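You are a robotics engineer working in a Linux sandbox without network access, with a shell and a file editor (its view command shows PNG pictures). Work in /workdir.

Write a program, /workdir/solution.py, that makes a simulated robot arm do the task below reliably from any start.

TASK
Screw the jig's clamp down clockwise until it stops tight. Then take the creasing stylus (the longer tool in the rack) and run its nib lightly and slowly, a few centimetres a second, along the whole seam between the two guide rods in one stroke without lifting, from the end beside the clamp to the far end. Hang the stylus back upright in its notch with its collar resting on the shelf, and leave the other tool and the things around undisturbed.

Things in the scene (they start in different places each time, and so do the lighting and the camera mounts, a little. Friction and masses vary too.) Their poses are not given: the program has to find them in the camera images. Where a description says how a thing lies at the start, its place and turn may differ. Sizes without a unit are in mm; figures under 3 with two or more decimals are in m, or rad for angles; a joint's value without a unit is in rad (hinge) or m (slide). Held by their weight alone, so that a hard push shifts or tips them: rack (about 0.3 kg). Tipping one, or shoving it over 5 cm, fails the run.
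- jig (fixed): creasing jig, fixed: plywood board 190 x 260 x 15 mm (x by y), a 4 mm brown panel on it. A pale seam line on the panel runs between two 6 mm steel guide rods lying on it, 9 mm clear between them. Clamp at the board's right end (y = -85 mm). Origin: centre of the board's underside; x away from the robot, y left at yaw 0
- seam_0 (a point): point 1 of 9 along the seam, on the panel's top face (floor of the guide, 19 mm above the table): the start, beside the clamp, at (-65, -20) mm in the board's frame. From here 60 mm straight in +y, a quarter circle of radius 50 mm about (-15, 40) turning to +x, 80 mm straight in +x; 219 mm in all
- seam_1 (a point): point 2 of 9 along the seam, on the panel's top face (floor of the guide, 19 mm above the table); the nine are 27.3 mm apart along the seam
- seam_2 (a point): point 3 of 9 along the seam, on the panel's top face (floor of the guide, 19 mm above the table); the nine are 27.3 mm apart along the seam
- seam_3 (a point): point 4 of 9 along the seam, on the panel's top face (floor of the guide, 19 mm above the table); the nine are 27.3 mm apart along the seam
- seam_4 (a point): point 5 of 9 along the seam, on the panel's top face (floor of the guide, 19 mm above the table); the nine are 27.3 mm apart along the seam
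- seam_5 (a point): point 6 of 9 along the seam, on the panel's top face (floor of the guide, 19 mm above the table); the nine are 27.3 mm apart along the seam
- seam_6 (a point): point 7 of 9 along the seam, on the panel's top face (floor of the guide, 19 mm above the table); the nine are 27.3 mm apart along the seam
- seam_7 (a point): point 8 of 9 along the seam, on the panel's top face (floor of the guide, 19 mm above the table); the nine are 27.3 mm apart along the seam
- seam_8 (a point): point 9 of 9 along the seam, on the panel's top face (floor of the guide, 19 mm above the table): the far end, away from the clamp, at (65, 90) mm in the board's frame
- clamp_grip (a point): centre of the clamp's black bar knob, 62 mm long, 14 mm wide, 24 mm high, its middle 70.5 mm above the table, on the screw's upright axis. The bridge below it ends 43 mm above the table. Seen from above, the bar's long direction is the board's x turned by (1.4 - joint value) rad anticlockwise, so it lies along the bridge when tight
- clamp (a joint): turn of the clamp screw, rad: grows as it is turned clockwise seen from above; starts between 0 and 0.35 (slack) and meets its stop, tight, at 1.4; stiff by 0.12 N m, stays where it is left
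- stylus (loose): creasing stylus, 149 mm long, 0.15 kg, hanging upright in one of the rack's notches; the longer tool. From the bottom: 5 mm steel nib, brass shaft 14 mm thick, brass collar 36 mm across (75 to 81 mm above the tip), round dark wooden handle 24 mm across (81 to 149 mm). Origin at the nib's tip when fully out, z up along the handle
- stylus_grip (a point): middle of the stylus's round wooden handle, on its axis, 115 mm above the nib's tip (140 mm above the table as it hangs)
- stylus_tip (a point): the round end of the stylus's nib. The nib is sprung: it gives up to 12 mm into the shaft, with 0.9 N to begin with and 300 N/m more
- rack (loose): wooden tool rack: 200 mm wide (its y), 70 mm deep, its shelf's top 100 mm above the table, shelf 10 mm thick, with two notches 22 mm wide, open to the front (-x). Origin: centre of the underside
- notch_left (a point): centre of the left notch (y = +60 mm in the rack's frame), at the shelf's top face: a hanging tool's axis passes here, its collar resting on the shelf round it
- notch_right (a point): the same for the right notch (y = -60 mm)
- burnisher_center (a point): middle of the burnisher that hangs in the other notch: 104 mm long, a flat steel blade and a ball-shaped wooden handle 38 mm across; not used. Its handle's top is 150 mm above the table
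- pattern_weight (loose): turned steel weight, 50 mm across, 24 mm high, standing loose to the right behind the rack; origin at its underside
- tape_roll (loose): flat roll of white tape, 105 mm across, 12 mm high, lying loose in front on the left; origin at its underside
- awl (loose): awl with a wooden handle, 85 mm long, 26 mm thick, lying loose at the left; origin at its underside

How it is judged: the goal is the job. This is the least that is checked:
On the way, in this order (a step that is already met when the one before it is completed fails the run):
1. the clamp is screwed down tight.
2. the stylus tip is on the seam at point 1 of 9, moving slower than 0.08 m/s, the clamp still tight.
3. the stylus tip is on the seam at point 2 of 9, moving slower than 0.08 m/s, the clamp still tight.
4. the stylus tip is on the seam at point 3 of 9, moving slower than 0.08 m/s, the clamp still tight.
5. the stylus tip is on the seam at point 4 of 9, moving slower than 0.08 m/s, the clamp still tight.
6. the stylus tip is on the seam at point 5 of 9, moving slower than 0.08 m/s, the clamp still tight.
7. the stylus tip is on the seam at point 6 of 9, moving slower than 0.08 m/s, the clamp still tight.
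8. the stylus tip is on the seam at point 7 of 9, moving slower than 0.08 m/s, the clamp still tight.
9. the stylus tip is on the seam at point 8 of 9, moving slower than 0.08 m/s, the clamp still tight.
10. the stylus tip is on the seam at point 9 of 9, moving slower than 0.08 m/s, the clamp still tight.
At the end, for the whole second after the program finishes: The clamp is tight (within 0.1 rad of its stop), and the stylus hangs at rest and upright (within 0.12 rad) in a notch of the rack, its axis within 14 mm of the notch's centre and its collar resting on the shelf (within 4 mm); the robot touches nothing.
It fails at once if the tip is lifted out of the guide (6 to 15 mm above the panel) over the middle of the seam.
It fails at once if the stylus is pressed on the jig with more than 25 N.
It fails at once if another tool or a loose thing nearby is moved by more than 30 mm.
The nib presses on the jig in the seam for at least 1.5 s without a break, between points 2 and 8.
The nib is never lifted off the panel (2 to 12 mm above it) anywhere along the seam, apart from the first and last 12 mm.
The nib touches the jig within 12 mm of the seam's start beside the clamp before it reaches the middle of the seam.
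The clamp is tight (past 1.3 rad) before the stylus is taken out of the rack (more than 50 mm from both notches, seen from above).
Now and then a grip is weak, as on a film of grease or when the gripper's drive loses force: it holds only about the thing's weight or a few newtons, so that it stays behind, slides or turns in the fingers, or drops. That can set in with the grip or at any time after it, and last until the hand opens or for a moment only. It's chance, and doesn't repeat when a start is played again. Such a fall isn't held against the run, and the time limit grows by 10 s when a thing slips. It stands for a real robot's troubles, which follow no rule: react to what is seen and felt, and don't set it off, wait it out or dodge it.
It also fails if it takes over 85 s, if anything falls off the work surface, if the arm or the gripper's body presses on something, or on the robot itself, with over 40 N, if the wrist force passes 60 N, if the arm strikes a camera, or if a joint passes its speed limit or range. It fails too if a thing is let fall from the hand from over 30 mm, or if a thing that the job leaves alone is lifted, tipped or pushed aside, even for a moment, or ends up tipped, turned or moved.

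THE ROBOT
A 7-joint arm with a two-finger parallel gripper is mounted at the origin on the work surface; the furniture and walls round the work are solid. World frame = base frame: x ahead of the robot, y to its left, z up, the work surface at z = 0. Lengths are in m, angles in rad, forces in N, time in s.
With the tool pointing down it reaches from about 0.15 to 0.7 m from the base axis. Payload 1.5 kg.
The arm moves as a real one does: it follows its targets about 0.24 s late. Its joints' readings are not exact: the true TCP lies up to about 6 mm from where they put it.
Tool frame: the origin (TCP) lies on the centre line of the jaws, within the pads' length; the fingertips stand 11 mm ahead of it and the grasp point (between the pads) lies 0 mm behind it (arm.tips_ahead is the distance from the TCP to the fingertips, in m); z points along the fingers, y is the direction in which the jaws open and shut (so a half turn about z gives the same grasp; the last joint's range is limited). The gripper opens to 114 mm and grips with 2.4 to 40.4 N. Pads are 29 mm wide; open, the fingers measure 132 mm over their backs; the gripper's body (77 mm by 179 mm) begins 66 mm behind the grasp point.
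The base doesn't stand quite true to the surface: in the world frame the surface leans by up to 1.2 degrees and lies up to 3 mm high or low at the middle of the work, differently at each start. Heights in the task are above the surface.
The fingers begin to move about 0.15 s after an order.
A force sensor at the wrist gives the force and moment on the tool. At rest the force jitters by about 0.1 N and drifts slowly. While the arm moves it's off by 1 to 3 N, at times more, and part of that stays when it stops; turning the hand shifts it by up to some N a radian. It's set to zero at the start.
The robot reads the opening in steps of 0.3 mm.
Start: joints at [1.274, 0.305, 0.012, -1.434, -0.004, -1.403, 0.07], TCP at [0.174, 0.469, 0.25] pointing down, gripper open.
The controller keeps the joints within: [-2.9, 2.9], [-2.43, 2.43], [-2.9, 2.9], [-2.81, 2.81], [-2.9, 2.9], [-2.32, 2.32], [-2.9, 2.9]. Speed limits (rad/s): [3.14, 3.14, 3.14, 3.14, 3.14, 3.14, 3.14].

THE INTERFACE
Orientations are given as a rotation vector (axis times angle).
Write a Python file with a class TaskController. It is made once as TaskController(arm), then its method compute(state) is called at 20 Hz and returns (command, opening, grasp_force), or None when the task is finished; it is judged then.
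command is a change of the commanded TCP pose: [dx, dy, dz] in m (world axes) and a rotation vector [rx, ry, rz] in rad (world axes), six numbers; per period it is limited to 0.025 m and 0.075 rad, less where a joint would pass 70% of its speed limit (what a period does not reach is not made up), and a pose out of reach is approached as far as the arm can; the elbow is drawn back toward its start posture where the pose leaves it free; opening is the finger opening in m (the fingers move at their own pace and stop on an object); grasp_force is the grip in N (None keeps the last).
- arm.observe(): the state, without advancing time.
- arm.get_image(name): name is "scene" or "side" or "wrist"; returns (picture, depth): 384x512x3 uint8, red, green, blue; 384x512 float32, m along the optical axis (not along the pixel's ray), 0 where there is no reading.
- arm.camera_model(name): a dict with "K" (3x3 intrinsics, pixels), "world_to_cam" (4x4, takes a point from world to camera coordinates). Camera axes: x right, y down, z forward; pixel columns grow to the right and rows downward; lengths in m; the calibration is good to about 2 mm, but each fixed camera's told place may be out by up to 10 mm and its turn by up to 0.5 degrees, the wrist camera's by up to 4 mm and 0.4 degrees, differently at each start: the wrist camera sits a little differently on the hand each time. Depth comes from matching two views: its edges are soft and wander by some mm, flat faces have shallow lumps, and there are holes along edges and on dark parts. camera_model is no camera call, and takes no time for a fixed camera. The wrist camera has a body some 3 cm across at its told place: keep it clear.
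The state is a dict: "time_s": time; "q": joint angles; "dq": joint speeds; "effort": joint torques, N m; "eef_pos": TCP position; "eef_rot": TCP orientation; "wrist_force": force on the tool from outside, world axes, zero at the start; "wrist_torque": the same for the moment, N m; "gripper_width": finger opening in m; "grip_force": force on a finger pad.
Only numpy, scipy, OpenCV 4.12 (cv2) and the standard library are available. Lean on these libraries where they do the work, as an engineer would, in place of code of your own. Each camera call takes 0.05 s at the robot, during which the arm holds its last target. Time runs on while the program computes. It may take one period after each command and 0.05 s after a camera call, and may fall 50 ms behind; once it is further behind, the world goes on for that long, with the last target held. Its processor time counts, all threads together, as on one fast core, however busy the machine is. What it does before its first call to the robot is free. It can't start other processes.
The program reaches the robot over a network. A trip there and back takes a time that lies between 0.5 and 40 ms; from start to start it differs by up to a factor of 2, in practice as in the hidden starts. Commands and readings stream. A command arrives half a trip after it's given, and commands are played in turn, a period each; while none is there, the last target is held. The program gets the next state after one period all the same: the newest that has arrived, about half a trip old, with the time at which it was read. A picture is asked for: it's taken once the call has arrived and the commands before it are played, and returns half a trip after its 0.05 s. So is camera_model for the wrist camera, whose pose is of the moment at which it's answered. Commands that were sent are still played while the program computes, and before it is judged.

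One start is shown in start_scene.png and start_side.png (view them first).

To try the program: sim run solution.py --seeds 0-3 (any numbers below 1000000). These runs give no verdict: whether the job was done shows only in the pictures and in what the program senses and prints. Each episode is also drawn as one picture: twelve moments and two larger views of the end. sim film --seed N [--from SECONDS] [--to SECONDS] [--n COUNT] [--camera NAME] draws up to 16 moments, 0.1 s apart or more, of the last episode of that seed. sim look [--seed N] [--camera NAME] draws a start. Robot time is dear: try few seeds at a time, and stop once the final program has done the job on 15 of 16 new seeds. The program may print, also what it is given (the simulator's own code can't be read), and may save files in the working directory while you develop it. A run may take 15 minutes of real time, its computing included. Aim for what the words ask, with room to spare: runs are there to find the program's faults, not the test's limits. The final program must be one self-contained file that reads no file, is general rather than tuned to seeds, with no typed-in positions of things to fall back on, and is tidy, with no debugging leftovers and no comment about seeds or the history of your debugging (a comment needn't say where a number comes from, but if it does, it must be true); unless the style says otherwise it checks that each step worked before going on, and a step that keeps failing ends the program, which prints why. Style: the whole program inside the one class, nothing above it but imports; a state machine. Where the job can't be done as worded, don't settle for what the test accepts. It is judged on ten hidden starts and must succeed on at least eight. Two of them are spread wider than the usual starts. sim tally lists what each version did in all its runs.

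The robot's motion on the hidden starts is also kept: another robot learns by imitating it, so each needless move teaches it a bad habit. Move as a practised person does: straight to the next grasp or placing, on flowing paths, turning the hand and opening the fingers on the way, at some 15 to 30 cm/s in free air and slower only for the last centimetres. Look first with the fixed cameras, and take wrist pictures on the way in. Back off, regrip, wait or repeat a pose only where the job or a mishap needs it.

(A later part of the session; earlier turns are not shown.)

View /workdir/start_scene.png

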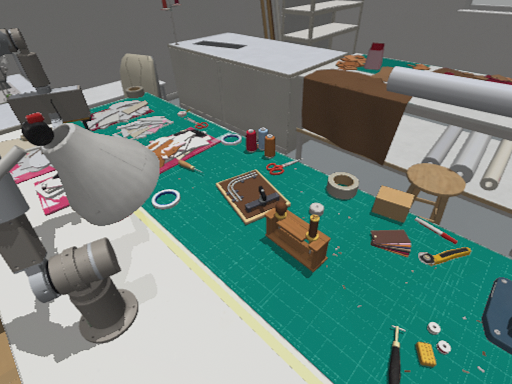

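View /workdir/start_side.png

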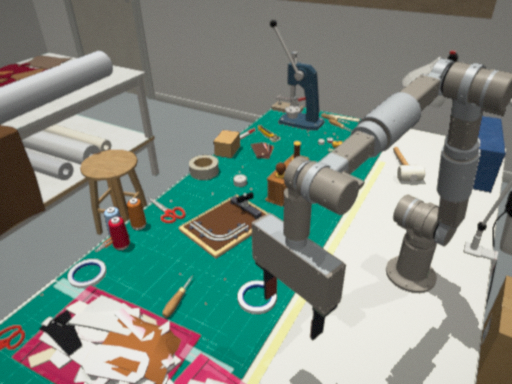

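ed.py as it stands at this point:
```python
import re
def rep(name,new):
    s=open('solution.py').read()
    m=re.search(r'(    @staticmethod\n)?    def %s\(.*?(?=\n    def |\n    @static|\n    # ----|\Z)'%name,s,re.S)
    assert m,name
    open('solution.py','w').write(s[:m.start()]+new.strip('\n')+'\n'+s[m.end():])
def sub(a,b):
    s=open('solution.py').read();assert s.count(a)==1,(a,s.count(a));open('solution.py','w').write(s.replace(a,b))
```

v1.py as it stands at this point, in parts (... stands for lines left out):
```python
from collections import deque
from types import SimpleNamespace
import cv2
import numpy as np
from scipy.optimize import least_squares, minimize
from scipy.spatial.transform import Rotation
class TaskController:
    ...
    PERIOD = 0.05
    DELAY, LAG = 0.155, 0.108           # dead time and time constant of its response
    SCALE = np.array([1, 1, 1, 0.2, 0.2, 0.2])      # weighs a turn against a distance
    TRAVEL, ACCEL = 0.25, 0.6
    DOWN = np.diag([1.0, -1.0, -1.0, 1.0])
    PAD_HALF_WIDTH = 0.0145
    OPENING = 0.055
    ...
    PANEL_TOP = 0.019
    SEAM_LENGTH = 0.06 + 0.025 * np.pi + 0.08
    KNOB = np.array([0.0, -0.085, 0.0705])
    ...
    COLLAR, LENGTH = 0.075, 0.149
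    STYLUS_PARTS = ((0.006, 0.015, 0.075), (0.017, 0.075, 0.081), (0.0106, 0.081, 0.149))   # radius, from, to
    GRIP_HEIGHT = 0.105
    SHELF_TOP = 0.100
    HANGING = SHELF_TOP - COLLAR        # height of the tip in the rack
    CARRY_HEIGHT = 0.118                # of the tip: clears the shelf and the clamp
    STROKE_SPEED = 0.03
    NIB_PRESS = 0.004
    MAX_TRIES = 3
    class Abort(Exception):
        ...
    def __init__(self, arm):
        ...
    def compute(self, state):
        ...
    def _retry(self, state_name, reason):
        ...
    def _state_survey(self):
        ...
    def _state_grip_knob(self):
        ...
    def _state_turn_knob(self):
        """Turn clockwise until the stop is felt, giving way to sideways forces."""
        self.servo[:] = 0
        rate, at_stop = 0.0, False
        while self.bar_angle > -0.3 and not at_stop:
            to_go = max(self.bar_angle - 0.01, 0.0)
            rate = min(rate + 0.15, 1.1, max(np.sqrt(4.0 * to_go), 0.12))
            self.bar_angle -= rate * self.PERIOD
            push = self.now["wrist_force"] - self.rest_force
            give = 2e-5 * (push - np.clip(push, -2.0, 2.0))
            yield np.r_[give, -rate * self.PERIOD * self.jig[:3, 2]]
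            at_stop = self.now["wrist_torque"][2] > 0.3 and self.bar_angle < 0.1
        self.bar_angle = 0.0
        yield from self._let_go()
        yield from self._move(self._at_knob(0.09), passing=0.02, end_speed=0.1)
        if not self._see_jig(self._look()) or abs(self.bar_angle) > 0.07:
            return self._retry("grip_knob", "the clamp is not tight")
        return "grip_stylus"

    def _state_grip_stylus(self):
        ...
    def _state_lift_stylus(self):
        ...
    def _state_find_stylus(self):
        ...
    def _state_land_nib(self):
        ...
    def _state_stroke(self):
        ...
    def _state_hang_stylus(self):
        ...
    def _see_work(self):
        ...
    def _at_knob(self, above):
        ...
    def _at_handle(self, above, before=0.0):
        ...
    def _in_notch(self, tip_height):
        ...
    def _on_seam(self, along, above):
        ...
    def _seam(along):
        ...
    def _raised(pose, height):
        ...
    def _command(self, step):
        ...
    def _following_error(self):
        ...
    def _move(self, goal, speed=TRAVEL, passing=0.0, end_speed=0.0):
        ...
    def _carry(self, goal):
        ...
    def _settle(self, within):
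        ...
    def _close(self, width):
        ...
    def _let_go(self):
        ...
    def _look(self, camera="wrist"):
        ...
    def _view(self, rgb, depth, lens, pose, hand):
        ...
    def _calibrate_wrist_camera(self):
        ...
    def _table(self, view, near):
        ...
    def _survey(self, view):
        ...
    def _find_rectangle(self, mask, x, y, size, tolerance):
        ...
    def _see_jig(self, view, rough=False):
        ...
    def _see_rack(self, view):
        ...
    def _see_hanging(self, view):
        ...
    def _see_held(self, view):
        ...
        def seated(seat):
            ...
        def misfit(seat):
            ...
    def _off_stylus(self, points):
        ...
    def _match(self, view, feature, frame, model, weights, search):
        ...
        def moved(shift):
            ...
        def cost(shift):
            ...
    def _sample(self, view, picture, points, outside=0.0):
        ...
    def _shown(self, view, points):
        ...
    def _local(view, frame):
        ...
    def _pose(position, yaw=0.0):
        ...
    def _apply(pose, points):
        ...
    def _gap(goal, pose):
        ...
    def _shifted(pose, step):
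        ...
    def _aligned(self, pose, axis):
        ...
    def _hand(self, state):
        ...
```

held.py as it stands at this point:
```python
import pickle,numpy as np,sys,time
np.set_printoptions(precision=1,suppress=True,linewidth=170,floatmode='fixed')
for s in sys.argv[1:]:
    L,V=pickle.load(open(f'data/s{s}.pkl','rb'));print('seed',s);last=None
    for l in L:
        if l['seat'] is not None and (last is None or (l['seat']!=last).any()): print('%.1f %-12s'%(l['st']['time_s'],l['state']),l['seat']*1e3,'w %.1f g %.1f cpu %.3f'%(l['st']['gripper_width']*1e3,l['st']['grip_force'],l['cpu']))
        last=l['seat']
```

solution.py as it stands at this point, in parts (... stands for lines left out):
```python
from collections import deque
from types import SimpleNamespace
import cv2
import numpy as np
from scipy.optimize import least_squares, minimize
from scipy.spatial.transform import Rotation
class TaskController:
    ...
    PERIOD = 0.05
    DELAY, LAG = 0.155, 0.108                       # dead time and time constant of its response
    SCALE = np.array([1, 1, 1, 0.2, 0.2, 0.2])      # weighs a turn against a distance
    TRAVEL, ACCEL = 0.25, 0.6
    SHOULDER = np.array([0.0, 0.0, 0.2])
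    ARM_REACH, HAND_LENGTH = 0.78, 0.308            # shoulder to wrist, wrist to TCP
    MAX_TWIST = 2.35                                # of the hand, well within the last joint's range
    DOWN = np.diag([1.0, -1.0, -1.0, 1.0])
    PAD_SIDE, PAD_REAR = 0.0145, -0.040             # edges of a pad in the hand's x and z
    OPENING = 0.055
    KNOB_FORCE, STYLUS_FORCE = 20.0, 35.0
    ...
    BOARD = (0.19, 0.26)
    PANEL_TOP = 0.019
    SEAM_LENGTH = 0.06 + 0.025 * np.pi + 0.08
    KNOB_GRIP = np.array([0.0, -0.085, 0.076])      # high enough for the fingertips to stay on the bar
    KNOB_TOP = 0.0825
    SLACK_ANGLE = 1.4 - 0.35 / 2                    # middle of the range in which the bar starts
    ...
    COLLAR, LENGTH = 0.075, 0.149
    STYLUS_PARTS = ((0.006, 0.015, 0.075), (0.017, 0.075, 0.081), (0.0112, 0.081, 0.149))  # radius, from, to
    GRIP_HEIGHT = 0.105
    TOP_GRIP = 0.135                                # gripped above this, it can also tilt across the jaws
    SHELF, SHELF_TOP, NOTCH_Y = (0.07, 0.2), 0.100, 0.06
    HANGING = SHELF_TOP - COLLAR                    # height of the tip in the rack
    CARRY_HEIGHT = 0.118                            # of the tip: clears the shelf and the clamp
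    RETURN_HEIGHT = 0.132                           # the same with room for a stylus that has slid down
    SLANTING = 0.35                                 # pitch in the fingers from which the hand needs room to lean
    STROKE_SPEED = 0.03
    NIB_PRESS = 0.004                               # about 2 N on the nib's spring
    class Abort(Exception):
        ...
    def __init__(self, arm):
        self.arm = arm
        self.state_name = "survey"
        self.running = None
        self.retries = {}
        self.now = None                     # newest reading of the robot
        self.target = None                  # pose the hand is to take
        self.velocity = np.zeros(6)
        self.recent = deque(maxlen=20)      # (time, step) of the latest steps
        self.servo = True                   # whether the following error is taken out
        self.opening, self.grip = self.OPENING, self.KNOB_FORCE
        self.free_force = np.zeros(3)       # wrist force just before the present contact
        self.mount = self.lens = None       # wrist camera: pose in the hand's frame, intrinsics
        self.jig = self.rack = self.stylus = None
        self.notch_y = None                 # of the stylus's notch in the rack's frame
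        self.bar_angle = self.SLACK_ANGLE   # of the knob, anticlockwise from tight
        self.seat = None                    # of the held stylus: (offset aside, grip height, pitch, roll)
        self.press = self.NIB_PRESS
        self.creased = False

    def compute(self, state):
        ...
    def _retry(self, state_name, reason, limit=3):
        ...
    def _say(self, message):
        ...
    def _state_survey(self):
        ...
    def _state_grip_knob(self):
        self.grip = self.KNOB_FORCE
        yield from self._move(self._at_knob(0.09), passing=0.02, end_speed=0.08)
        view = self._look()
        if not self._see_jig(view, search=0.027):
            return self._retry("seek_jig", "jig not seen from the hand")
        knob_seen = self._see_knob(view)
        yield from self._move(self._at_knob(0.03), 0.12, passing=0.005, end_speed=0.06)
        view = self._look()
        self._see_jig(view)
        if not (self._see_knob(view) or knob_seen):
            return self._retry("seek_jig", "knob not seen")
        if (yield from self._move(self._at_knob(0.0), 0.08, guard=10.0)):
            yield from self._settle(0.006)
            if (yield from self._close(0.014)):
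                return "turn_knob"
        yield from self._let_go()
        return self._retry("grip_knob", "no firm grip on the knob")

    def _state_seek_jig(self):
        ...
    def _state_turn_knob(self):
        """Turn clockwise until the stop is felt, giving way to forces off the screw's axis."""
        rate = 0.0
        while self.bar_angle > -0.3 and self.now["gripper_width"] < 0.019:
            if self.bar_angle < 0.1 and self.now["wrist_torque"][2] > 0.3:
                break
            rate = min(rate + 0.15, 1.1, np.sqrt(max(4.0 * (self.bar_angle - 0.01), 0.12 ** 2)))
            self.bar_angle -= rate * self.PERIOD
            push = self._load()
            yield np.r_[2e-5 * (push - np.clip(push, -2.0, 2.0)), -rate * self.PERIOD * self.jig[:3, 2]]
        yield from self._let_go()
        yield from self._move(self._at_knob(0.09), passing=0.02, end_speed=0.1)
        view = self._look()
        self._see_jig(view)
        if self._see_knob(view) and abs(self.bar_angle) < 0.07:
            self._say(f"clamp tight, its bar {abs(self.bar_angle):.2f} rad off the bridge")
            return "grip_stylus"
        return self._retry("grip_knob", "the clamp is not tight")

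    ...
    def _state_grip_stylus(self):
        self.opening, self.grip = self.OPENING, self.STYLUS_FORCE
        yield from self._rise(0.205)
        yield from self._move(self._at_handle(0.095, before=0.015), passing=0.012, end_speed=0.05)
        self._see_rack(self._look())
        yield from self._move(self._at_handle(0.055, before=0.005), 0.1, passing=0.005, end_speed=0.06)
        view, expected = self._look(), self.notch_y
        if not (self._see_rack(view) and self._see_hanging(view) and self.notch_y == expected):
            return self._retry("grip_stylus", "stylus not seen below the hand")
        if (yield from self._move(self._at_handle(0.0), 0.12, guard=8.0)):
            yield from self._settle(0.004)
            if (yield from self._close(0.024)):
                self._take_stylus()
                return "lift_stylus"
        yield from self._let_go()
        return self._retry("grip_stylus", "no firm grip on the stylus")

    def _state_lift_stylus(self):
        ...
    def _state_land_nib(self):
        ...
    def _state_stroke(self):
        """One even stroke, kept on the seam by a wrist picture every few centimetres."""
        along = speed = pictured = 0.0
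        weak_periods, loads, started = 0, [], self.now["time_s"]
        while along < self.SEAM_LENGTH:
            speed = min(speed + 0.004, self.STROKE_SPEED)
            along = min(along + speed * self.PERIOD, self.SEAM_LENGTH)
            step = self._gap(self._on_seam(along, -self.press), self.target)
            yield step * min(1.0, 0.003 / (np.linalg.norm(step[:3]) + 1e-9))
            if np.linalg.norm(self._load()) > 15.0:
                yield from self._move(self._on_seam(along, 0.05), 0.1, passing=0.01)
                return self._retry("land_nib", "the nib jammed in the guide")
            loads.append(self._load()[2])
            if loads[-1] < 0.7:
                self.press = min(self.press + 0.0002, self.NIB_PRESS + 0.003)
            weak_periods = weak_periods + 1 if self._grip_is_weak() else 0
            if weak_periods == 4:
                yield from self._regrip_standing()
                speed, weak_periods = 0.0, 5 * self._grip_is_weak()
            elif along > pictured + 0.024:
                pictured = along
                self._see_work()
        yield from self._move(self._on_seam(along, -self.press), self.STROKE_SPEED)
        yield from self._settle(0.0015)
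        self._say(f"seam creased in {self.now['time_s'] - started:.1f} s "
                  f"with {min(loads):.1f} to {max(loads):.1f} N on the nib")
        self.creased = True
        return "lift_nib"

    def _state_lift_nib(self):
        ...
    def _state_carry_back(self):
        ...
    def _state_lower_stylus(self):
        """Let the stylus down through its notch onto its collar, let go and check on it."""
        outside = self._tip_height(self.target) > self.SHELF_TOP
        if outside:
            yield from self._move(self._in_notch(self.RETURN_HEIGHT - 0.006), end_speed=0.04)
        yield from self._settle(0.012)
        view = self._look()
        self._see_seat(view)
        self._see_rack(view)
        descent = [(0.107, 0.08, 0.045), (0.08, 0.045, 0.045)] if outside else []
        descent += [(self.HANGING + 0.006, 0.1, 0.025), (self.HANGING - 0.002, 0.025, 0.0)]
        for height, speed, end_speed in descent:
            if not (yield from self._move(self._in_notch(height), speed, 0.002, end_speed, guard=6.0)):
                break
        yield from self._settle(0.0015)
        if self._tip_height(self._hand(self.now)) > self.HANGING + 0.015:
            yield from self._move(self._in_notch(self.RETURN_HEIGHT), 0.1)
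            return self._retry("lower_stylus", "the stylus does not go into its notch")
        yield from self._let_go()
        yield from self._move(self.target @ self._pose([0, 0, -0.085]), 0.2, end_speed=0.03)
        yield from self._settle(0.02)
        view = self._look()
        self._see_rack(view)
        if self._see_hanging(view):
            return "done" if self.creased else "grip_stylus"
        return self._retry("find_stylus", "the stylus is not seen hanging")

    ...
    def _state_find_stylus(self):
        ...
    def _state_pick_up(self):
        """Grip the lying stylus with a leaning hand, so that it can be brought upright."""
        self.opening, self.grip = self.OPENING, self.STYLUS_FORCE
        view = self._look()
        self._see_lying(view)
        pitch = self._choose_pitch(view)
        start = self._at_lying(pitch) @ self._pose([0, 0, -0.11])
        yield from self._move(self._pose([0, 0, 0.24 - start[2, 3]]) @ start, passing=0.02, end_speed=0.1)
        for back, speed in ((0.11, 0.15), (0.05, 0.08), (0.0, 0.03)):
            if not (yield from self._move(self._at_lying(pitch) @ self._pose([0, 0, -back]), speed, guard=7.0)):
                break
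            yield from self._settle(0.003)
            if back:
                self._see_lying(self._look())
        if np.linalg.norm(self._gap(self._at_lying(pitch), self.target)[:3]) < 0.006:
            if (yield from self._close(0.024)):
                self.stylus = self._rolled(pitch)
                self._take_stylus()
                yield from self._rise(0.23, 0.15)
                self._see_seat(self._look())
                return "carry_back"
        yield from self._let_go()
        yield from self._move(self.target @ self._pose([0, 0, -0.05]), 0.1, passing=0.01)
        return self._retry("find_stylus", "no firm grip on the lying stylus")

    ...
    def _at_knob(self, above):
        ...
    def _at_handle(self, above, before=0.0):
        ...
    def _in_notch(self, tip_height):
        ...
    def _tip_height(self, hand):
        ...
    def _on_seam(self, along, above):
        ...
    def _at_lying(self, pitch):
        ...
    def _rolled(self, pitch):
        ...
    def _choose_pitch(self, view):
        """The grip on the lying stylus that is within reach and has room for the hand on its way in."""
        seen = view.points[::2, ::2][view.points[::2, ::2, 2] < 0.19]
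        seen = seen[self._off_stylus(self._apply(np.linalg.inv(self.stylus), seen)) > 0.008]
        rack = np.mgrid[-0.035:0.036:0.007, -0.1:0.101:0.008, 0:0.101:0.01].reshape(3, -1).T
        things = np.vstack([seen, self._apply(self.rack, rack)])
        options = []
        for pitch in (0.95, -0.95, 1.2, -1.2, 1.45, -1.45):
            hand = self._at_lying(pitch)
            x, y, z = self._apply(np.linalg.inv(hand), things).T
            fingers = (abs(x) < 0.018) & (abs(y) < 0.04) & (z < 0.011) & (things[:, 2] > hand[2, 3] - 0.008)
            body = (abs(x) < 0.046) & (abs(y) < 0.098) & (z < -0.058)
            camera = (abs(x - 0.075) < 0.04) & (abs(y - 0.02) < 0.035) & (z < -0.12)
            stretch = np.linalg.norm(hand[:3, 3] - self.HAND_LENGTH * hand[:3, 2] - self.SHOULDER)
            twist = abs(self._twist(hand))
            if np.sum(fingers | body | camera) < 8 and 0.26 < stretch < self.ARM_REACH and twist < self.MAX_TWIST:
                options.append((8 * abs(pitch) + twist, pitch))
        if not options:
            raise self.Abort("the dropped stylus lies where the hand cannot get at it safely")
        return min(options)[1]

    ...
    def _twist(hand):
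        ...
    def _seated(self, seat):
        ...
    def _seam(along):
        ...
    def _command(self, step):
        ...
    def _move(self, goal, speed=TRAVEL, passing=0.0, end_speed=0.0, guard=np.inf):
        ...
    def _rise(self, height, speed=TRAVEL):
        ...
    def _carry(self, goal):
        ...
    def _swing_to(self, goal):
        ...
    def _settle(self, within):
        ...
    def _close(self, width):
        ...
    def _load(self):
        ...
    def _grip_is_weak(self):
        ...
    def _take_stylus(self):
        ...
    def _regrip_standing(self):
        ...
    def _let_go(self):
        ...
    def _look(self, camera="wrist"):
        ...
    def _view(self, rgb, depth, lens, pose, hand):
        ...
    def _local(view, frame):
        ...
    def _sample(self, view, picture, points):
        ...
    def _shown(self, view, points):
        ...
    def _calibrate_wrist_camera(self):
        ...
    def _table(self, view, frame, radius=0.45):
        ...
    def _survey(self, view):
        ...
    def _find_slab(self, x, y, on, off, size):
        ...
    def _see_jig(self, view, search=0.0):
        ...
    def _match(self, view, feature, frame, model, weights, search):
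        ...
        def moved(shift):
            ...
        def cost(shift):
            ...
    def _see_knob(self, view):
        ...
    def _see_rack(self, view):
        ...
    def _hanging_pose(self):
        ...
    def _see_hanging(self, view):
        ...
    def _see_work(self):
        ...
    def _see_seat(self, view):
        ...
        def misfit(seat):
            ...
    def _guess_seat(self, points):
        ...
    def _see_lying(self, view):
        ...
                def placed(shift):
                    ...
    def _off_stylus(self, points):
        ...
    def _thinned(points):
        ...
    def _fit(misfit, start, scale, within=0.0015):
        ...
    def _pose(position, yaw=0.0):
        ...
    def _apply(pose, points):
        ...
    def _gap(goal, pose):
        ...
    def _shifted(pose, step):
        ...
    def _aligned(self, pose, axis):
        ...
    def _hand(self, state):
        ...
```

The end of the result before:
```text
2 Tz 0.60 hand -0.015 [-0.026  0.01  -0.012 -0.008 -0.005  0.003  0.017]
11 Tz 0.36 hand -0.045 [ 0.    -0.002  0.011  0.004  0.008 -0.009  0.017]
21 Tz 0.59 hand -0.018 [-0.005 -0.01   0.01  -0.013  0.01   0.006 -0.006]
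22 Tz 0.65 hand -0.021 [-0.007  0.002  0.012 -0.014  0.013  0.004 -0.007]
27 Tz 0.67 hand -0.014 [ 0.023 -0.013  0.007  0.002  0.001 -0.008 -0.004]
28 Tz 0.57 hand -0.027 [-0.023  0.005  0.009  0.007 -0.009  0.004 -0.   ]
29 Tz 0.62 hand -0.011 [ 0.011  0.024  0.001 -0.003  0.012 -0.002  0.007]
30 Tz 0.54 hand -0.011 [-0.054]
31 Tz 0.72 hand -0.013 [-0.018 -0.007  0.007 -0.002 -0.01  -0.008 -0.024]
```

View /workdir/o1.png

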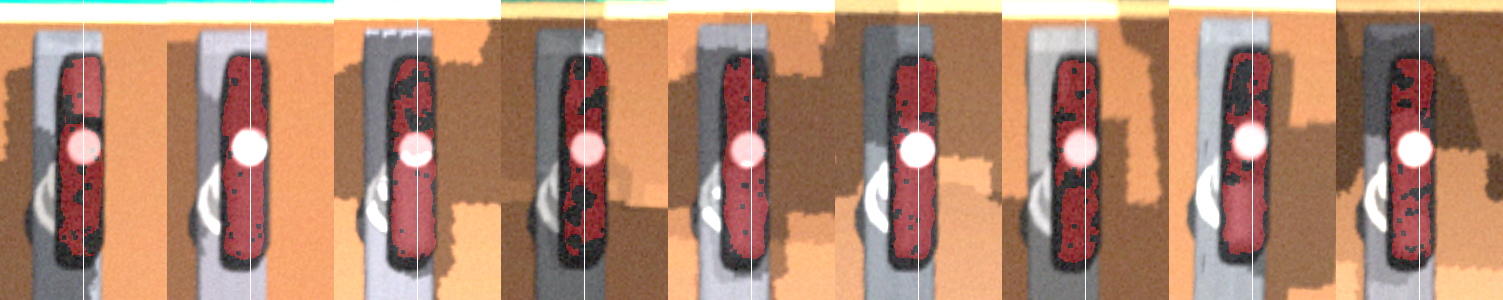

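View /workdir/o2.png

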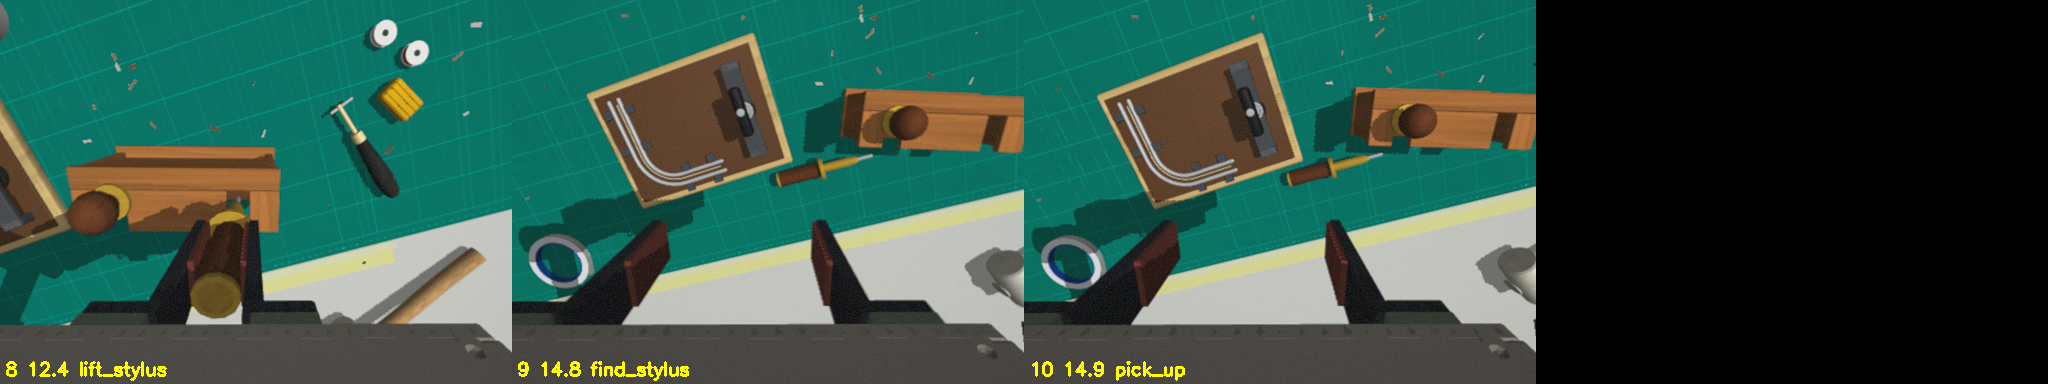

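```bash
cd /workdir; cat > e.py <<'E'
from ed import *
sub('''        rate = 0.0
        while self.bar_angle > -0.3 and self.now["gripper_width"] < 0.019:
            if self.bar_angle < 0.1 and self.now["wrist_torque"][2] > 0.3:
                break
''','''        rate, at_stop = 0.0, False
        while not at_stop and self.bar_angle > -0.3 and self.now["gripper_width"] < 0.019:
''')
sub('''self.jig[:3, 2]]
''','''self.jig[:3, 2]]
            at_stop = self.bar_angle < 0.1 and self.now["wrist_torque"][2] > 0.3
''')
sub('abs(self.bar_angle) < 0.07:','self.bar_angle < (0.08 if at_stop else 0.03):')
sub('''f"clamp tight, its bar {abs(self.bar_angle):.2f} rad off the bridge"''','''f"clamp tight, its bar seen {abs(self.bar_angle):.2f} rad off the bridge"''')
sub('(self.HANGING - 0.002, 0.025, 0.0)','(self.HANGING - 0.001, 0.025, 0.0)')
sub('''                break
        yield from self._settle(0.0015)
        if self._tip''','''                break
        yield from self._settle(0.0028)
        if self._tip''')
sub('''        self.opening, self.grip = self.OPENING, self.STYLUS_FORCE
        view = self._look()''','''        self.opening, self.grip = 0.036, self.STYLUS_FORCE
        view = self._look()''')
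sub('(abs(y) < 0.04) & (z < 0.011)','(abs(y) < 0.029) & (z < 0.011)')
sub('''        self.grip = self.KNOB_FORCE
''','''        self.opening, self.grip = self.OPENING, self.KNOB_FORCE
''')
E
python e.py; python - <<'E'
import pickle
from solution import TaskController as C
for s in (18,19,25,29,30,31):
    L,V=pickle.load(open(f'data/s{s}.pkl','rb'));w=[w for w in V if w['state']=='pick_up'][0];c=C(None)
    for k,v in w['pre'].items(): setattr(c,k,v)
    v=c._view(*w['args']);c._see_lying(v)
    try: print(s,c._choose_pitch(v))
    except c.Abort as e: print(s,e)
E
awk 'length>120{print FILENAME": "FNR}' solution.py; sed -n 1,520p solution.py
```

```text
18 1.2
19 -0.95
25 the dropped stylus lies where the hand cannot get at it safely
29 -0.95
30 the dropped stylus lies where the hand cannot get at it safely
31 0.95
from collections import deque
from types import SimpleNamespace

import cv2
import numpy as np
from scipy.optimize import least_squares, minimize
from scipy.spatial.transform import Rotation


class TaskController:
    """Tighten the jig's clamp, crease the seam with the stylus and hang the stylus back.

    A state machine. Each state is a generator that yields one step of the hand per period
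    and returns the name of the next state:

        survey > grip_knob > turn_knob > grip_stylus > lift_stylus > land_nib > stroke
               > lift_nib > carry_back > lower_stylus > done

    A stylus that has slipped badly is hung back and gripped anew; one that has dropped goes
    through find_stylus > pick_up > carry_back. Poses are 4x4 matrices in the world frame.
    """

    # The arm
    PERIOD = 0.05
    DELAY, LAG = 0.155, 0.108                       # dead time and time constant of its response
    SCALE = np.array([1, 1, 1, 0.2, 0.2, 0.2])      # weighs a turn against a distance
    TRAVEL, ACCEL = 0.25, 0.6
    SHOULDER = np.array([0.0, 0.0, 0.2])
    ARM_REACH, HAND_LENGTH = 0.78, 0.308            # shoulder to wrist, wrist to TCP
    MAX_TWIST = 2.35                                # of the hand, well within the last joint's range
    DOWN = np.diag([1.0, -1.0, -1.0, 1.0])
    PAD_SIDE, PAD_REAR = 0.0145, -0.040             # edges of a pad in the hand's x and z
    OPENING = 0.055
    KNOB_FORCE, STYLUS_FORCE = 20.0, 35.0

    # The jig, in the board's frame
    BOARD = (0.19, 0.26)
    PANEL_TOP = 0.019
    SEAM_LENGTH = 0.06 + 0.025 * np.pi + 0.08
    KNOB_GRIP = np.array([0.0, -0.085, 0.076])      # high enough for the fingertips to stay on the bar
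    KNOB_TOP = 0.0825
    SLACK_ANGLE = 1.4 - 0.35 / 2                    # middle of the range in which the bar starts

    # The stylus, with heights above its tip, and the rack
    COLLAR, LENGTH = 0.075, 0.149
    STYLUS_PARTS = ((0.006, 0.015, 0.075), (0.017, 0.075, 0.081), (0.0112, 0.081, 0.149))  # radius, from, to
    GRIP_HEIGHT = 0.105
    TOP_GRIP = 0.135                                # gripped above this, it can also tilt across the jaws
    SHELF, SHELF_TOP, NOTCH_Y = (0.07, 0.2), 0.100, 0.06
    HANGING = SHELF_TOP - COLLAR                    # height of the tip in the rack
    CARRY_HEIGHT = 0.118                            # of the tip: clears the shelf and the clamp
    RETURN_HEIGHT = 0.132                           # the same with room for a stylus that has slid down
    SLANTING = 0.35                                 # pitch in the fingers from which the hand needs room to lean

    STROKE_SPEED = 0.03
    NIB_PRESS = 0.004                               # about 2 N on the nib's spring

    class Abort(Exception):
        """The job cannot go on; the message says why."""

    def __init__(self, arm):
        self.arm = arm
        self.state_name = "survey"
        self.running = None
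        self.retries = {}
        self.now = None                     # newest reading of the robot
        self.target = None                  # pose the hand is to take
        self.velocity = np.zeros(6)
        self.recent = deque(maxlen=20)      # (time, step) of the latest steps
        self.servo = True                   # whether the following error is taken out
        self.opening, self.grip = self.OPENING, self.KNOB_FORCE
        self.free_force = np.zeros(3)       # wrist force just before the present contact
        self.mount = self.lens = None       # wrist camera: pose in the hand's frame, intrinsics
        self.jig = self.rack = self.stylus = None
        self.notch_y = None                 # of the stylus's notch in the rack's frame
        self.bar_angle = self.SLACK_ANGLE   # of the knob, anticlockwise from tight
        self.seat = None                    # of the held stylus: (offset aside, grip height, pitch, roll)
        self.press = self.NIB_PRESS
        self.creased = False

    def compute(self, state):
        self.now = state
        if self.target is None:
            self.target = self._hand(state)
        try:
            if self.seat is not None and state["gripper_width"] < 0.01:
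                self.seat = self.running = None
                self.state_name = self._retry("find_stylus", "the stylus has left the fingers")
            while self.state_name != "done":
                if self.running is None:
                    self.running = getattr(self, "_state_" + self.state_name)()
                try:
                    return self._command(next(self.running)), self.opening, self.grip
                except StopIteration as finished:
                    self.state_name, self.running = finished.value, None
            self._say("done, the stylus hangs in its notch")
        except self.Abort as reason:
            self._say(f"stopped in state {self.state_name}: {reason}")
        return None

    def _retry(self, state_name, reason, limit=3):
        """Report a mishap and name the state that deals with it; give up if it keeps coming."""
        self.retries[reason] = self.retries.get(reason, 0) + 1
        if self.retries[reason] > limit:
            raise self.Abort(f"{reason} ({self.retries[reason]} times)")
        self._say(f"{reason}; going to {state_name}")
        return state_name

    def _say(self, message):
        print(f"{self.now['time_s']:.1f} s: {message}")

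    # ------------------------------------------------------------------ states: the clamp

    def _state_survey(self):
        """Find the jig and the rack roughly, and calibrate the wrist camera."""
        found = self._survey(self._look("scene")) or self._survey(self._look("side"))
        calibrated = self._calibrate_wrist_camera()
        yield np.zeros(6)
        if not found:
            return self._retry("survey", "jig, rack or stylus not seen")
        return "grip_knob" if calibrated else self._retry("survey", "finger pads not seen")

    def _state_grip_knob(self):
        self.opening, self.grip = self.OPENING, self.KNOB_FORCE
        yield from self._move(self._at_knob(0.09), passing=0.02, end_speed=0.08)
        view = self._look()
        if not self._see_jig(view, search=0.027):
            return self._retry("seek_jig", "jig not seen from the hand")
        knob_seen = self._see_knob(view)
        yield from self._move(self._at_knob(0.03), 0.12, passing=0.005, end_speed=0.06)
        view = self._look()
        self._see_jig(view)
        if not (self._see_knob(view) or knob_seen):
            return self._retry("seek_jig", "knob not seen")
        if (yield from self._move(self._at_knob(0.0), 0.08, guard=10.0)):
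            yield from self._settle(0.006)
            if (yield from self._close(0.014)):
                return "turn_knob"
        yield from self._let_go()
        return self._retry("grip_knob", "no firm grip on the knob")

    def _state_seek_jig(self):
        """Take a wider view of the jig, with the hand at rest."""
        yield from self._move(self._at_knob(0.16))
        yield from self._settle(0.004)
        view = self._look()
        if self._see_jig(view, search=0.06) and self._see_knob(view):
            return "grip_knob"
        return self._retry("seek_jig", "jig not seen from the hand")

    def _state_turn_knob(self):
        """Turn clockwise until the stop is felt, giving way to forces off the screw's axis."""
        rate, at_stop = 0.0, False
        while not at_stop and self.bar_angle > -0.3 and self.now["gripper_width"] < 0.019:
            rate = min(rate + 0.15, 1.1, np.sqrt(max(4.0 * (self.bar_angle - 0.01), 0.12 ** 2)))
            self.bar_angle -= rate * self.PERIOD
            push = self._load()
            yield np.r_[2e-5 * (push - np.clip(push, -2.0, 2.0)), -rate * self.PERIOD * self.jig[:3, 2]]
            at_stop = self.bar_angle < 0.1 and self.now["wrist_torque"][2] > 0.3
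        yield from self._let_go()
        yield from self._move(self._at_knob(0.09), passing=0.02, end_speed=0.1)
        view = self._look()
        self._see_jig(view)
        if self._see_knob(view) and self.bar_angle < (0.08 if at_stop else 0.03):
            self._say(f"clamp tight, its bar seen {abs(self.bar_angle):.2f} rad off the bridge")
            return "grip_stylus"
        return self._retry("grip_knob", "the clamp is not tight")

    # ------------------------------------------------------------------ states: the stylus

    def _state_grip_stylus(self):
        self.opening, self.grip = self.OPENING, self.STYLUS_FORCE
        yield from self._rise(0.205)
        yield from self._move(self._at_handle(0.095, before=0.015), passing=0.012, end_speed=0.05)
        self._see_rack(self._look())
        yield from self._move(self._at_handle(0.055, before=0.005), 0.1, passing=0.005, end_speed=0.06)
        view, expected = self._look(), self.notch_y
        if not (self._see_rack(view) and self._see_hanging(view) and self.notch_y == expected):
            return self._retry("grip_stylus", "stylus not seen below the hand")
        if (yield from self._move(self._at_handle(0.0), 0.12, guard=8.0)):
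            yield from self._settle(0.004)
            if (yield from self._close(0.024)):
                self._take_stylus()
                return "lift_stylus"
        yield from self._let_go()
        return self._retry("grip_stylus", "no firm grip on the stylus")

    def _state_lift_stylus(self):
        """Draw the stylus up out of its notch, into which it can still sink back if it slips."""
        for goal, speed in ((self._at_handle(0.012), 0.04), (self._at_handle(0.045), 0.15),
                            (self._in_notch(self.CARRY_HEIGHT), 0.15)):
            for step in self._move(goal, speed, passing=0.005, end_speed=0.08):
                yield step
                if self._grip_is_weak():
                    return self._retry("lower_stylus", "the grip on the stylus gives way")
            if speed > 0.1 and self._see_seat(self._look()) > 0.005:
                return self._retry("lower_stylus", "the stylus slips as it is lifted")
        return "land_nib"

    def _state_land_nib(self):
        """Set the nib down between the rods at the start of the seam, and feel it press."""
        yield from self._carry(self._on_seam(0.0, self.CARRY_HEIGHT - self.PANEL_TOP))
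        self._see_work()
        if (self.seat[1] > self.TOP_GRIP or abs(self.seat[2]) > 0.2) and not self._grip_is_weak():
            return self._retry("carry_back", "the stylus has slipped too far to crease with")
        yield from self._move(self._on_seam(0.0, 0.025), 0.15, passing=0.003, end_speed=0.04)
        self._see_work()
        yield from self._move(self._on_seam(0.0, 0.011), 0.04, end_speed=0.015)
        yield from self._settle(0.004)
        if not self._see_work():
            return self._retry("land_nib", "seam not seen")
        self.free_force = self.now["wrist_force"]
        for press in (self.NIB_PRESS, self.NIB_PRESS + 0.002):
            yield from self._move(self._on_seam(0.0, -press), 0.018, guard=8.0)
            yield from self._settle(0.001)
            if 1.0 < self._load()[2] < 3.6 or self._grip_is_weak():
                self.press = press
                return "stroke"
            if self._load()[2] > 3.6:
                break
        yield from self._move(self._on_seam(0.0, 0.03), 0.1, passing=0.01)
        return self._retry("land_nib", "the nib did not land on the seam")

    def _state_stroke(self):
        """One even stroke, kept on the seam by a wrist picture every few centimetres."""
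        along = speed = pictured = 0.0
        weak_periods, loads, started = 0, [], self.now["time_s"]
        while along < self.SEAM_LENGTH:
            speed = min(speed + 0.004, self.STROKE_SPEED)
            along = min(along + speed * self.PERIOD, self.SEAM_LENGTH)
            step = self._gap(self._on_seam(along, -self.press), self.target)
            yield step * min(1.0, 0.003 / (np.linalg.norm(step[:3]) + 1e-9))
            if np.linalg.norm(self._load()) > 15.0:
                yield from self._move(self._on_seam(along, 0.05), 0.1, passing=0.01)
                return self._retry("land_nib", "the nib jammed in the guide")
            loads.append(self._load()[2])
            if loads[-1] < 0.7:
                self.press = min(self.press + 0.0002, self.NIB_PRESS + 0.003)
            weak_periods = weak_periods + 1 if self._grip_is_weak() else 0
            if weak_periods == 4:
                yield from self._regrip_standing()
                speed, weak_periods = 0.0, 5 * self._grip_is_weak()
            elif along > pictured + 0.024:
                pictured = along
                self._see_work()
        yield from self._move(self._on_seam(along, -self.press), self.STROKE_SPEED)
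        yield from self._settle(0.0015)
        self._say(f"seam creased in {self.now['time_s'] - started:.1f} s "
                  f"with {min(loads):.1f} to {max(loads):.1f} N on the nib")
        self.creased = True
        return "lift_nib"

    def _state_lift_nib(self):
        """Lift off at the far end; a slipping stylus is stood on its nib and gripped afresh."""
        end = self.SEAM_LENGTH
        for _ in range(2):
            if not self._grip_is_weak():
                yield from self._move(self._on_seam(end, 0.022), 0.08, passing=0.003, end_speed=0.08)
                if self._see_seat(self._look()) < 0.005 and not self._grip_is_weak():
                    break
                yield from self._settle(0.004)
                self._see_seat(self._look())
                yield from self._move(self._on_seam(end, -0.002), 0.06, guard=6.0)
            yield from self._regrip_standing()
        yield from self._move(self._on_seam(end, 0.095), 0.2, passing=0.02, end_speed=0.15)
        return "carry_back"

    def _state_carry_back(self):
        goal = self._in_notch(self.RETURN_HEIGHT)
        yield from self._swing_to(goal) if abs(self.seat[2]) > self.SLANTING else self._carry(goal)
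        return "lower_stylus"

    def _state_lower_stylus(self):
        """Let the stylus down through its notch onto its collar, let go and check on it."""
        outside = self._tip_height(self.target) > self.SHELF_TOP
        if outside:
            yield from self._move(self._in_notch(self.RETURN_HEIGHT - 0.006), end_speed=0.04)
        yield from self._settle(0.012)
        view = self._look()
        self._see_seat(view)
        self._see_rack(view)
        descent = [(0.107, 0.08, 0.045), (0.08, 0.045, 0.045)] if outside else []
        descent += [(self.HANGING + 0.006, 0.1, 0.025), (self.HANGING - 0.001, 0.025, 0.0)]
        for height, speed, end_speed in descent:
            if not (yield from self._move(self._in_notch(height), speed, 0.002, end_speed, guard=6.0)):
                break
        yield from self._settle(0.0028)
        if self._tip_height(self._hand(self.now)) > self.HANGING + 0.015:
            yield from self._move(self._in_notch(self.RETURN_HEIGHT), 0.1)
            return self._retry("lower_stylus", "the stylus does not go into its notch")
        yield from self._let_go()
        yield from self._move(self.target @ self._pose([0, 0, -0.085]), 0.2, end_speed=0.03)
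        yield from self._settle(0.02)
        view = self._look()
        self._see_rack(view)
        if self._see_hanging(view):
            return "done" if self.creased else "grip_stylus"
        return self._retry("find_stylus", "the stylus is not seen hanging")

    # ------------------------------------------------------------------ states: a dropped stylus

    def _state_find_stylus(self):
        """Look down from here, then from nearer the base, from over the rack and from over the jig."""
        self.opening, self.servo = 0.1, True
        yield from self._rise(0.24)
        here, rack, jig = (pose[:2, 3] for pose in (self.target, self.rack, self.jig))
        for spot, furthest in ((here, 0.6), (rack + jig, 0.3), (rack, 0.6), (jig, 0.6)):
            spot = spot * min(1.0, furthest / np.linalg.norm(spot))
            yield from self._move(self._pose([*spot, 0.28], np.arctan2(spot[1], spot[0])) @ self.DOWN)
            yield from self._settle(0.005)
            view = self._look()
            self._see_rack(view)
            if self._see_hanging(view):
                return "done" if self.creased else "grip_stylus"
            if self._see_lying(view):
                return "pick_up"
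        return self._retry("find_stylus", "the dropped stylus is not seen", limit=1)

    def _state_pick_up(self):
        """Grip the lying stylus with a leaning hand, so that it can be brought upright."""
        self.opening, self.grip = 0.036, self.STYLUS_FORCE
        view = self._look()
        self._see_lying(view)
        pitch = self._choose_pitch(view)
        start = self._at_lying(pitch) @ self._pose([0, 0, -0.11])
        yield from self._move(self._pose([0, 0, 0.24 - start[2, 3]]) @ start, passing=0.02, end_speed=0.1)
        for back, speed in ((0.11, 0.15), (0.05, 0.08), (0.0, 0.03)):
            if not (yield from self._move(self._at_lying(pitch) @ self._pose([0, 0, -back]), speed, guard=7.0)):
                break
            yield from self._settle(0.003)
            if back:
                self._see_lying(self._look())
        if np.linalg.norm(self._gap(self._at_lying(pitch), self.target)[:3]) < 0.006:
            if (yield from self._close(0.024)):
                self.stylus = self._rolled(pitch)
                self._take_stylus()
                yield from self._rise(0.23, 0.15)
                self._see_seat(self._look())
                return "carry_back"
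        yield from self._let_go()
        yield from self._move(self.target @ self._pose([0, 0, -0.05]), 0.1, passing=0.01)
        return self._retry("find_stylus", "no firm grip on the lying stylus")

    # ------------------------------------------------------------------ poses of the hand

    def _at_knob(self, above):
        return self.jig @ self._pose(self.KNOB_GRIP + [0, 0, above], self.bar_angle) @ self.DOWN

    def _at_handle(self, above, before=0.0):
        return self.stylus @ self._pose([-before, 0, self.GRIP_HEIGHT + above]) @ self.DOWN

    def _in_notch(self, tip_height):
        """A hand that has to lean far does so to the front and away from the other tool."""
        pitch = self.seat[2]
        yaw = np.copysign(np.pi / 3, self.notch_y) * (2 if pitch > 0 else -1) if abs(pitch) > self.SLANTING else 0.0
        return self.rack @ self._pose([0, self.notch_y, tip_height], yaw) @ np.linalg.inv(self._seated(self.seat))

    def _tip_height(self, hand):
        return np.linalg.solve(self.rack, hand @ self._seated(self.seat))[2, 3]

    def _on_seam(self, along, above):
        """The jaws stay in line with the seam, so that drag cannot swing the stylus in them."""
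        point, _ = self._seam(along)
        turn = self._seam(along + np.linspace(-0.015, 0.015, 15))[1].mean()
        turn = min(turn, self.MAX_TWIST + self._twist(self.jig @ self.DOWN))
        return self.jig @ self._pose([*point, self.PANEL_TOP + above], -turn) @ np.linalg.inv(self._seated(self.seat))

    def _at_lying(self, pitch):
        """On the handle of the lying stylus, a little high so that the fingertips clear the ground."""
        return self._pose([0, 0, 0.006]) @ self._rolled(pitch) @ np.linalg.inv(self._seated([0, 0.112, pitch, 0]))

    def _rolled(self, pitch):
        """The lying stylus's frame, rolled so that a hand at this pitch is above it with level jaws."""
        axis = self.stylus[:3, 2]
        level = np.cross(axis, [0, 0, np.sign(pitch)])
        level /= np.linalg.norm(level)
        frame = self.stylus.copy()
        frame[:3, 0], frame[:3, 1] = np.cross(level, axis), level
        return frame

    def _choose_pitch(self, view):
        """The grip on the lying stylus that is within reach and has room for the hand on its way in."""
        seen = view.points[::2, ::2][view.points[::2, ::2, 2] < 0.19]
        seen = seen[self._off_stylus(self._apply(np.linalg.inv(self.stylus), seen)) > 0.008]
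        rack = np.mgrid[-0.035:0.036:0.007, -0.1:0.101:0.008, 0:0.101:0.01].reshape(3, -1).T
        things = np.vstack([seen, self._apply(self.rack, rack)])
        options = []
        for pitch in (0.95, -0.95, 1.2, -1.2, 1.45, -1.45):
            hand = self._at_lying(pitch)
            x, y, z = self._apply(np.linalg.inv(hand), things).T
            fingers = (abs(x) < 0.018) & (abs(y) < 0.029) & (z < 0.011) & (things[:, 2] > hand[2, 3] - 0.008)
            body = (abs(x) < 0.046) & (abs(y) < 0.098) & (z < -0.058)
            camera = (abs(x - 0.075) < 0.04) & (abs(y - 0.02) < 0.035) & (z < -0.12)
            stretch = np.linalg.norm(hand[:3, 3] - self.HAND_LENGTH * hand[:3, 2] - self.SHOULDER)
            twist = abs(self._twist(hand))
            if np.sum(fingers | body | camera) < 8 and 0.26 < stretch < self.ARM_REACH and twist < self.MAX_TWIST:
                options.append((8 * abs(pitch) + twist, pitch))
        if not options:
            raise self.Abort("the dropped stylus lies where the hand cannot get at it safely")
        return min(options)[1]

    @staticmethod
    def _twist(hand):
        """How far the hand is turned about the vertical from facing away from the base."""
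        return np.angle(1j * (hand[0, 1] + 1j * hand[1, 1]) / (hand[0, 3] + 1j * hand[1, 3]))

    def _seated(self, seat):
        """The stylus in the hand's frame; the jaws hold it in their middle."""
        aside, height, pitch, roll = seat
        turn = self._shifted(np.eye(4), np.array([0, 0, 0, roll, pitch, 0]))
        return turn @ self.DOWN @ self._pose([-aside, 0, -height])

    @staticmethod
    def _seam(along):
        """Point of the seam in the board's frame, and the angle it has turned through."""
        turn = np.clip((along - 0.06) / 0.05, 0, np.pi / 2)
        x = -0.015 - 0.05 * np.cos(turn) + np.maximum(along - 0.06 - 0.025 * np.pi, 0)
        y = 0.04 + 0.05 * np.sin(turn) + np.minimum(along - 0.06, 0)
        return np.stack([x, y], -1), turn

    # ------------------------------------------------------------------ motion

    def _command(self, step):
        """Advance the target by a step, and take out the error that the arm's lag does not explain."""
        pending = np.zeros(6)
        for time, earlier in self.recent:
            pending += earlier * np.exp(-max(self.now["time_s"] - time - self.DELAY, 0) / self.LAG)
        error = self._gap(self.target, self._hand(self.now)) - pending
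        gain = 0.12 * self.servo / (1 + (np.linalg.norm(pending * self.SCALE) / 0.025) ** 2)
        self.recent.append((self.now["time_s"], step))
        self.velocity = step * self.SCALE / self.PERIOD
        self.target = self._shifted(self.target, step)
        return step + gain * np.clip(error, -0.02, 0.02)

    def _move(self, goal, speed=TRAVEL, passing=0.0, end_speed=0.0, guard=np.inf):
        """Steer to a pose, handing over to the next move `passing` short of it.

        False if the wrist force changed by more than `guard`; the hand then stops where it is.
        """
        force = self.now["wrist_force"]
        while np.linalg.norm(self.now["wrist_force"] - force) < guard:
            gap = self._gap(goal, self.target) * self.SCALE
            distance = np.linalg.norm(gap)
            if distance <= max(passing, 1e-5):
                return True
            pace = min(speed, np.sqrt(end_speed ** 2 + self.ACCEL * distance), distance / self.PERIOD)
            change = gap / distance * pace - self.velocity
            change *= min(1, 1.5 * self.ACCEL * self.PERIOD / (np.linalg.norm(change) + 1e-9))
            yield (self.velocity + change) * self.PERIOD / self.SCALE
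        back = self._gap(self._hand(self.now), self.target)
        yield from (back / 2, back / 2, np.zeros(6))
        return False

    def _rise(self, height, speed=TRAVEL):
        goal = self.target.copy()
        goal[2, 3] = max(goal[2, 3], height)
        yield from self._move(goal, speed, passing=0.03, end_speed=0.15)

    def _carry(self, goal):
        """Carry the upright stylus across, swinging round the other tool if that is in the way."""
        other = self._apply(self.rack, np.array([0, -self.notch_y, 0]))[:2]
        start, end = ((pose @ self._seated(self.seat))[:2, 3] for pose in (self.target, goal))
        way = end - start
        share = np.clip((other - start) @ way / (way @ way + 1e-9), 0, 1)
        aside = start + share * way - other
        if np.linalg.norm(aside) < 0.05:
            across = np.array([way[1], -way[0]]) / np.linalg.norm(way)
            across *= np.sign(across @ (aside if np.linalg.norm(aside) > 0.015 else -other))
            via = self._shifted(self.target, share * self._gap(goal, self.target))
            via[:2, 3] += 0.06 * across - aside
            via[2, 3] = goal[2, 3]
            yield from self._move(via, passing=0.03, end_speed=self.TRAVEL)
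        yield from self._move(goal, passing=0.02, end_speed=0.08)

    def _swing_to(self, goal):
        """Bring a slanting stylus upright high above the table, the hand passing through the vertical."""
        spot = (self.target[:2, 3] + goal[:2, 3]) / 2
        spot *= min(1.0, 0.58 / np.linalg.norm(spot))
        yaw = np.arctan2(spot[1], spot[0]) + (self._twist(self.target) + self._twist(goal)) / 2
        yield from self._move(self._pose([*spot, 0.3], yaw) @ self.DOWN, 0.18, passing=0.02, end_speed=0.1)
        yield from self._move(self._pose([0, 0, 0.035]) @ goal, 0.18, passing=0.01)

    def _settle(self, within):
        """Let the lagging hand catch up with its target."""
        for _ in range(20):
            gap = self._gap(self.target, self._hand(self.now))
            if max(np.linalg.norm(gap[:3]), 0.1 * np.linalg.norm(gap[3:])) < within:
                return
            yield np.zeros(6)

    # ------------------------------------------------------------------ fingers

    def _close(self, width):
        """Close the fingers; true if they hold something of this width firmly."""
        self.free_force, self.opening = self.now["wrist_force"], 0.0
        for _ in range(20):
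            before = self.now["gripper_width"]
            yield np.zeros(6)
            self.servo = self.now["gripper_width"] > width + 0.025
            if before < width + 0.008 and before - self.now["gripper_width"] < 0.0005 and not self._grip_is_weak():
                return abs(self.now["gripper_width"] - width) < 0.004
        return False

    def _load(self):
        return self.now["wrist_force"] - self.free_force

    def _grip_is_weak(self):
        return self.now["grip_force"] < 0.85 * self.grip

    def _take_stylus(self):
        """Note how the stylus that has just been gripped sits in the fingers."""
        hand = np.linalg.solve(self.stylus, self._hand(self.now))
        self.seat = np.array([hand[0, 3], hand[2, 3], np.arctan2(-hand[0, 2], -hand[2, 2]), 0.0])
        self.servo = True

    def _regrip_standing(self):
        """Open and shut the fingers at once, too briefly for the stylus to topple off its nib."""
        self._say("weak grip; gripping the standing stylus afresh")
        yield from self._settle(0.002)
        self.opening = self.now["gripper_width"] + 0.011
```

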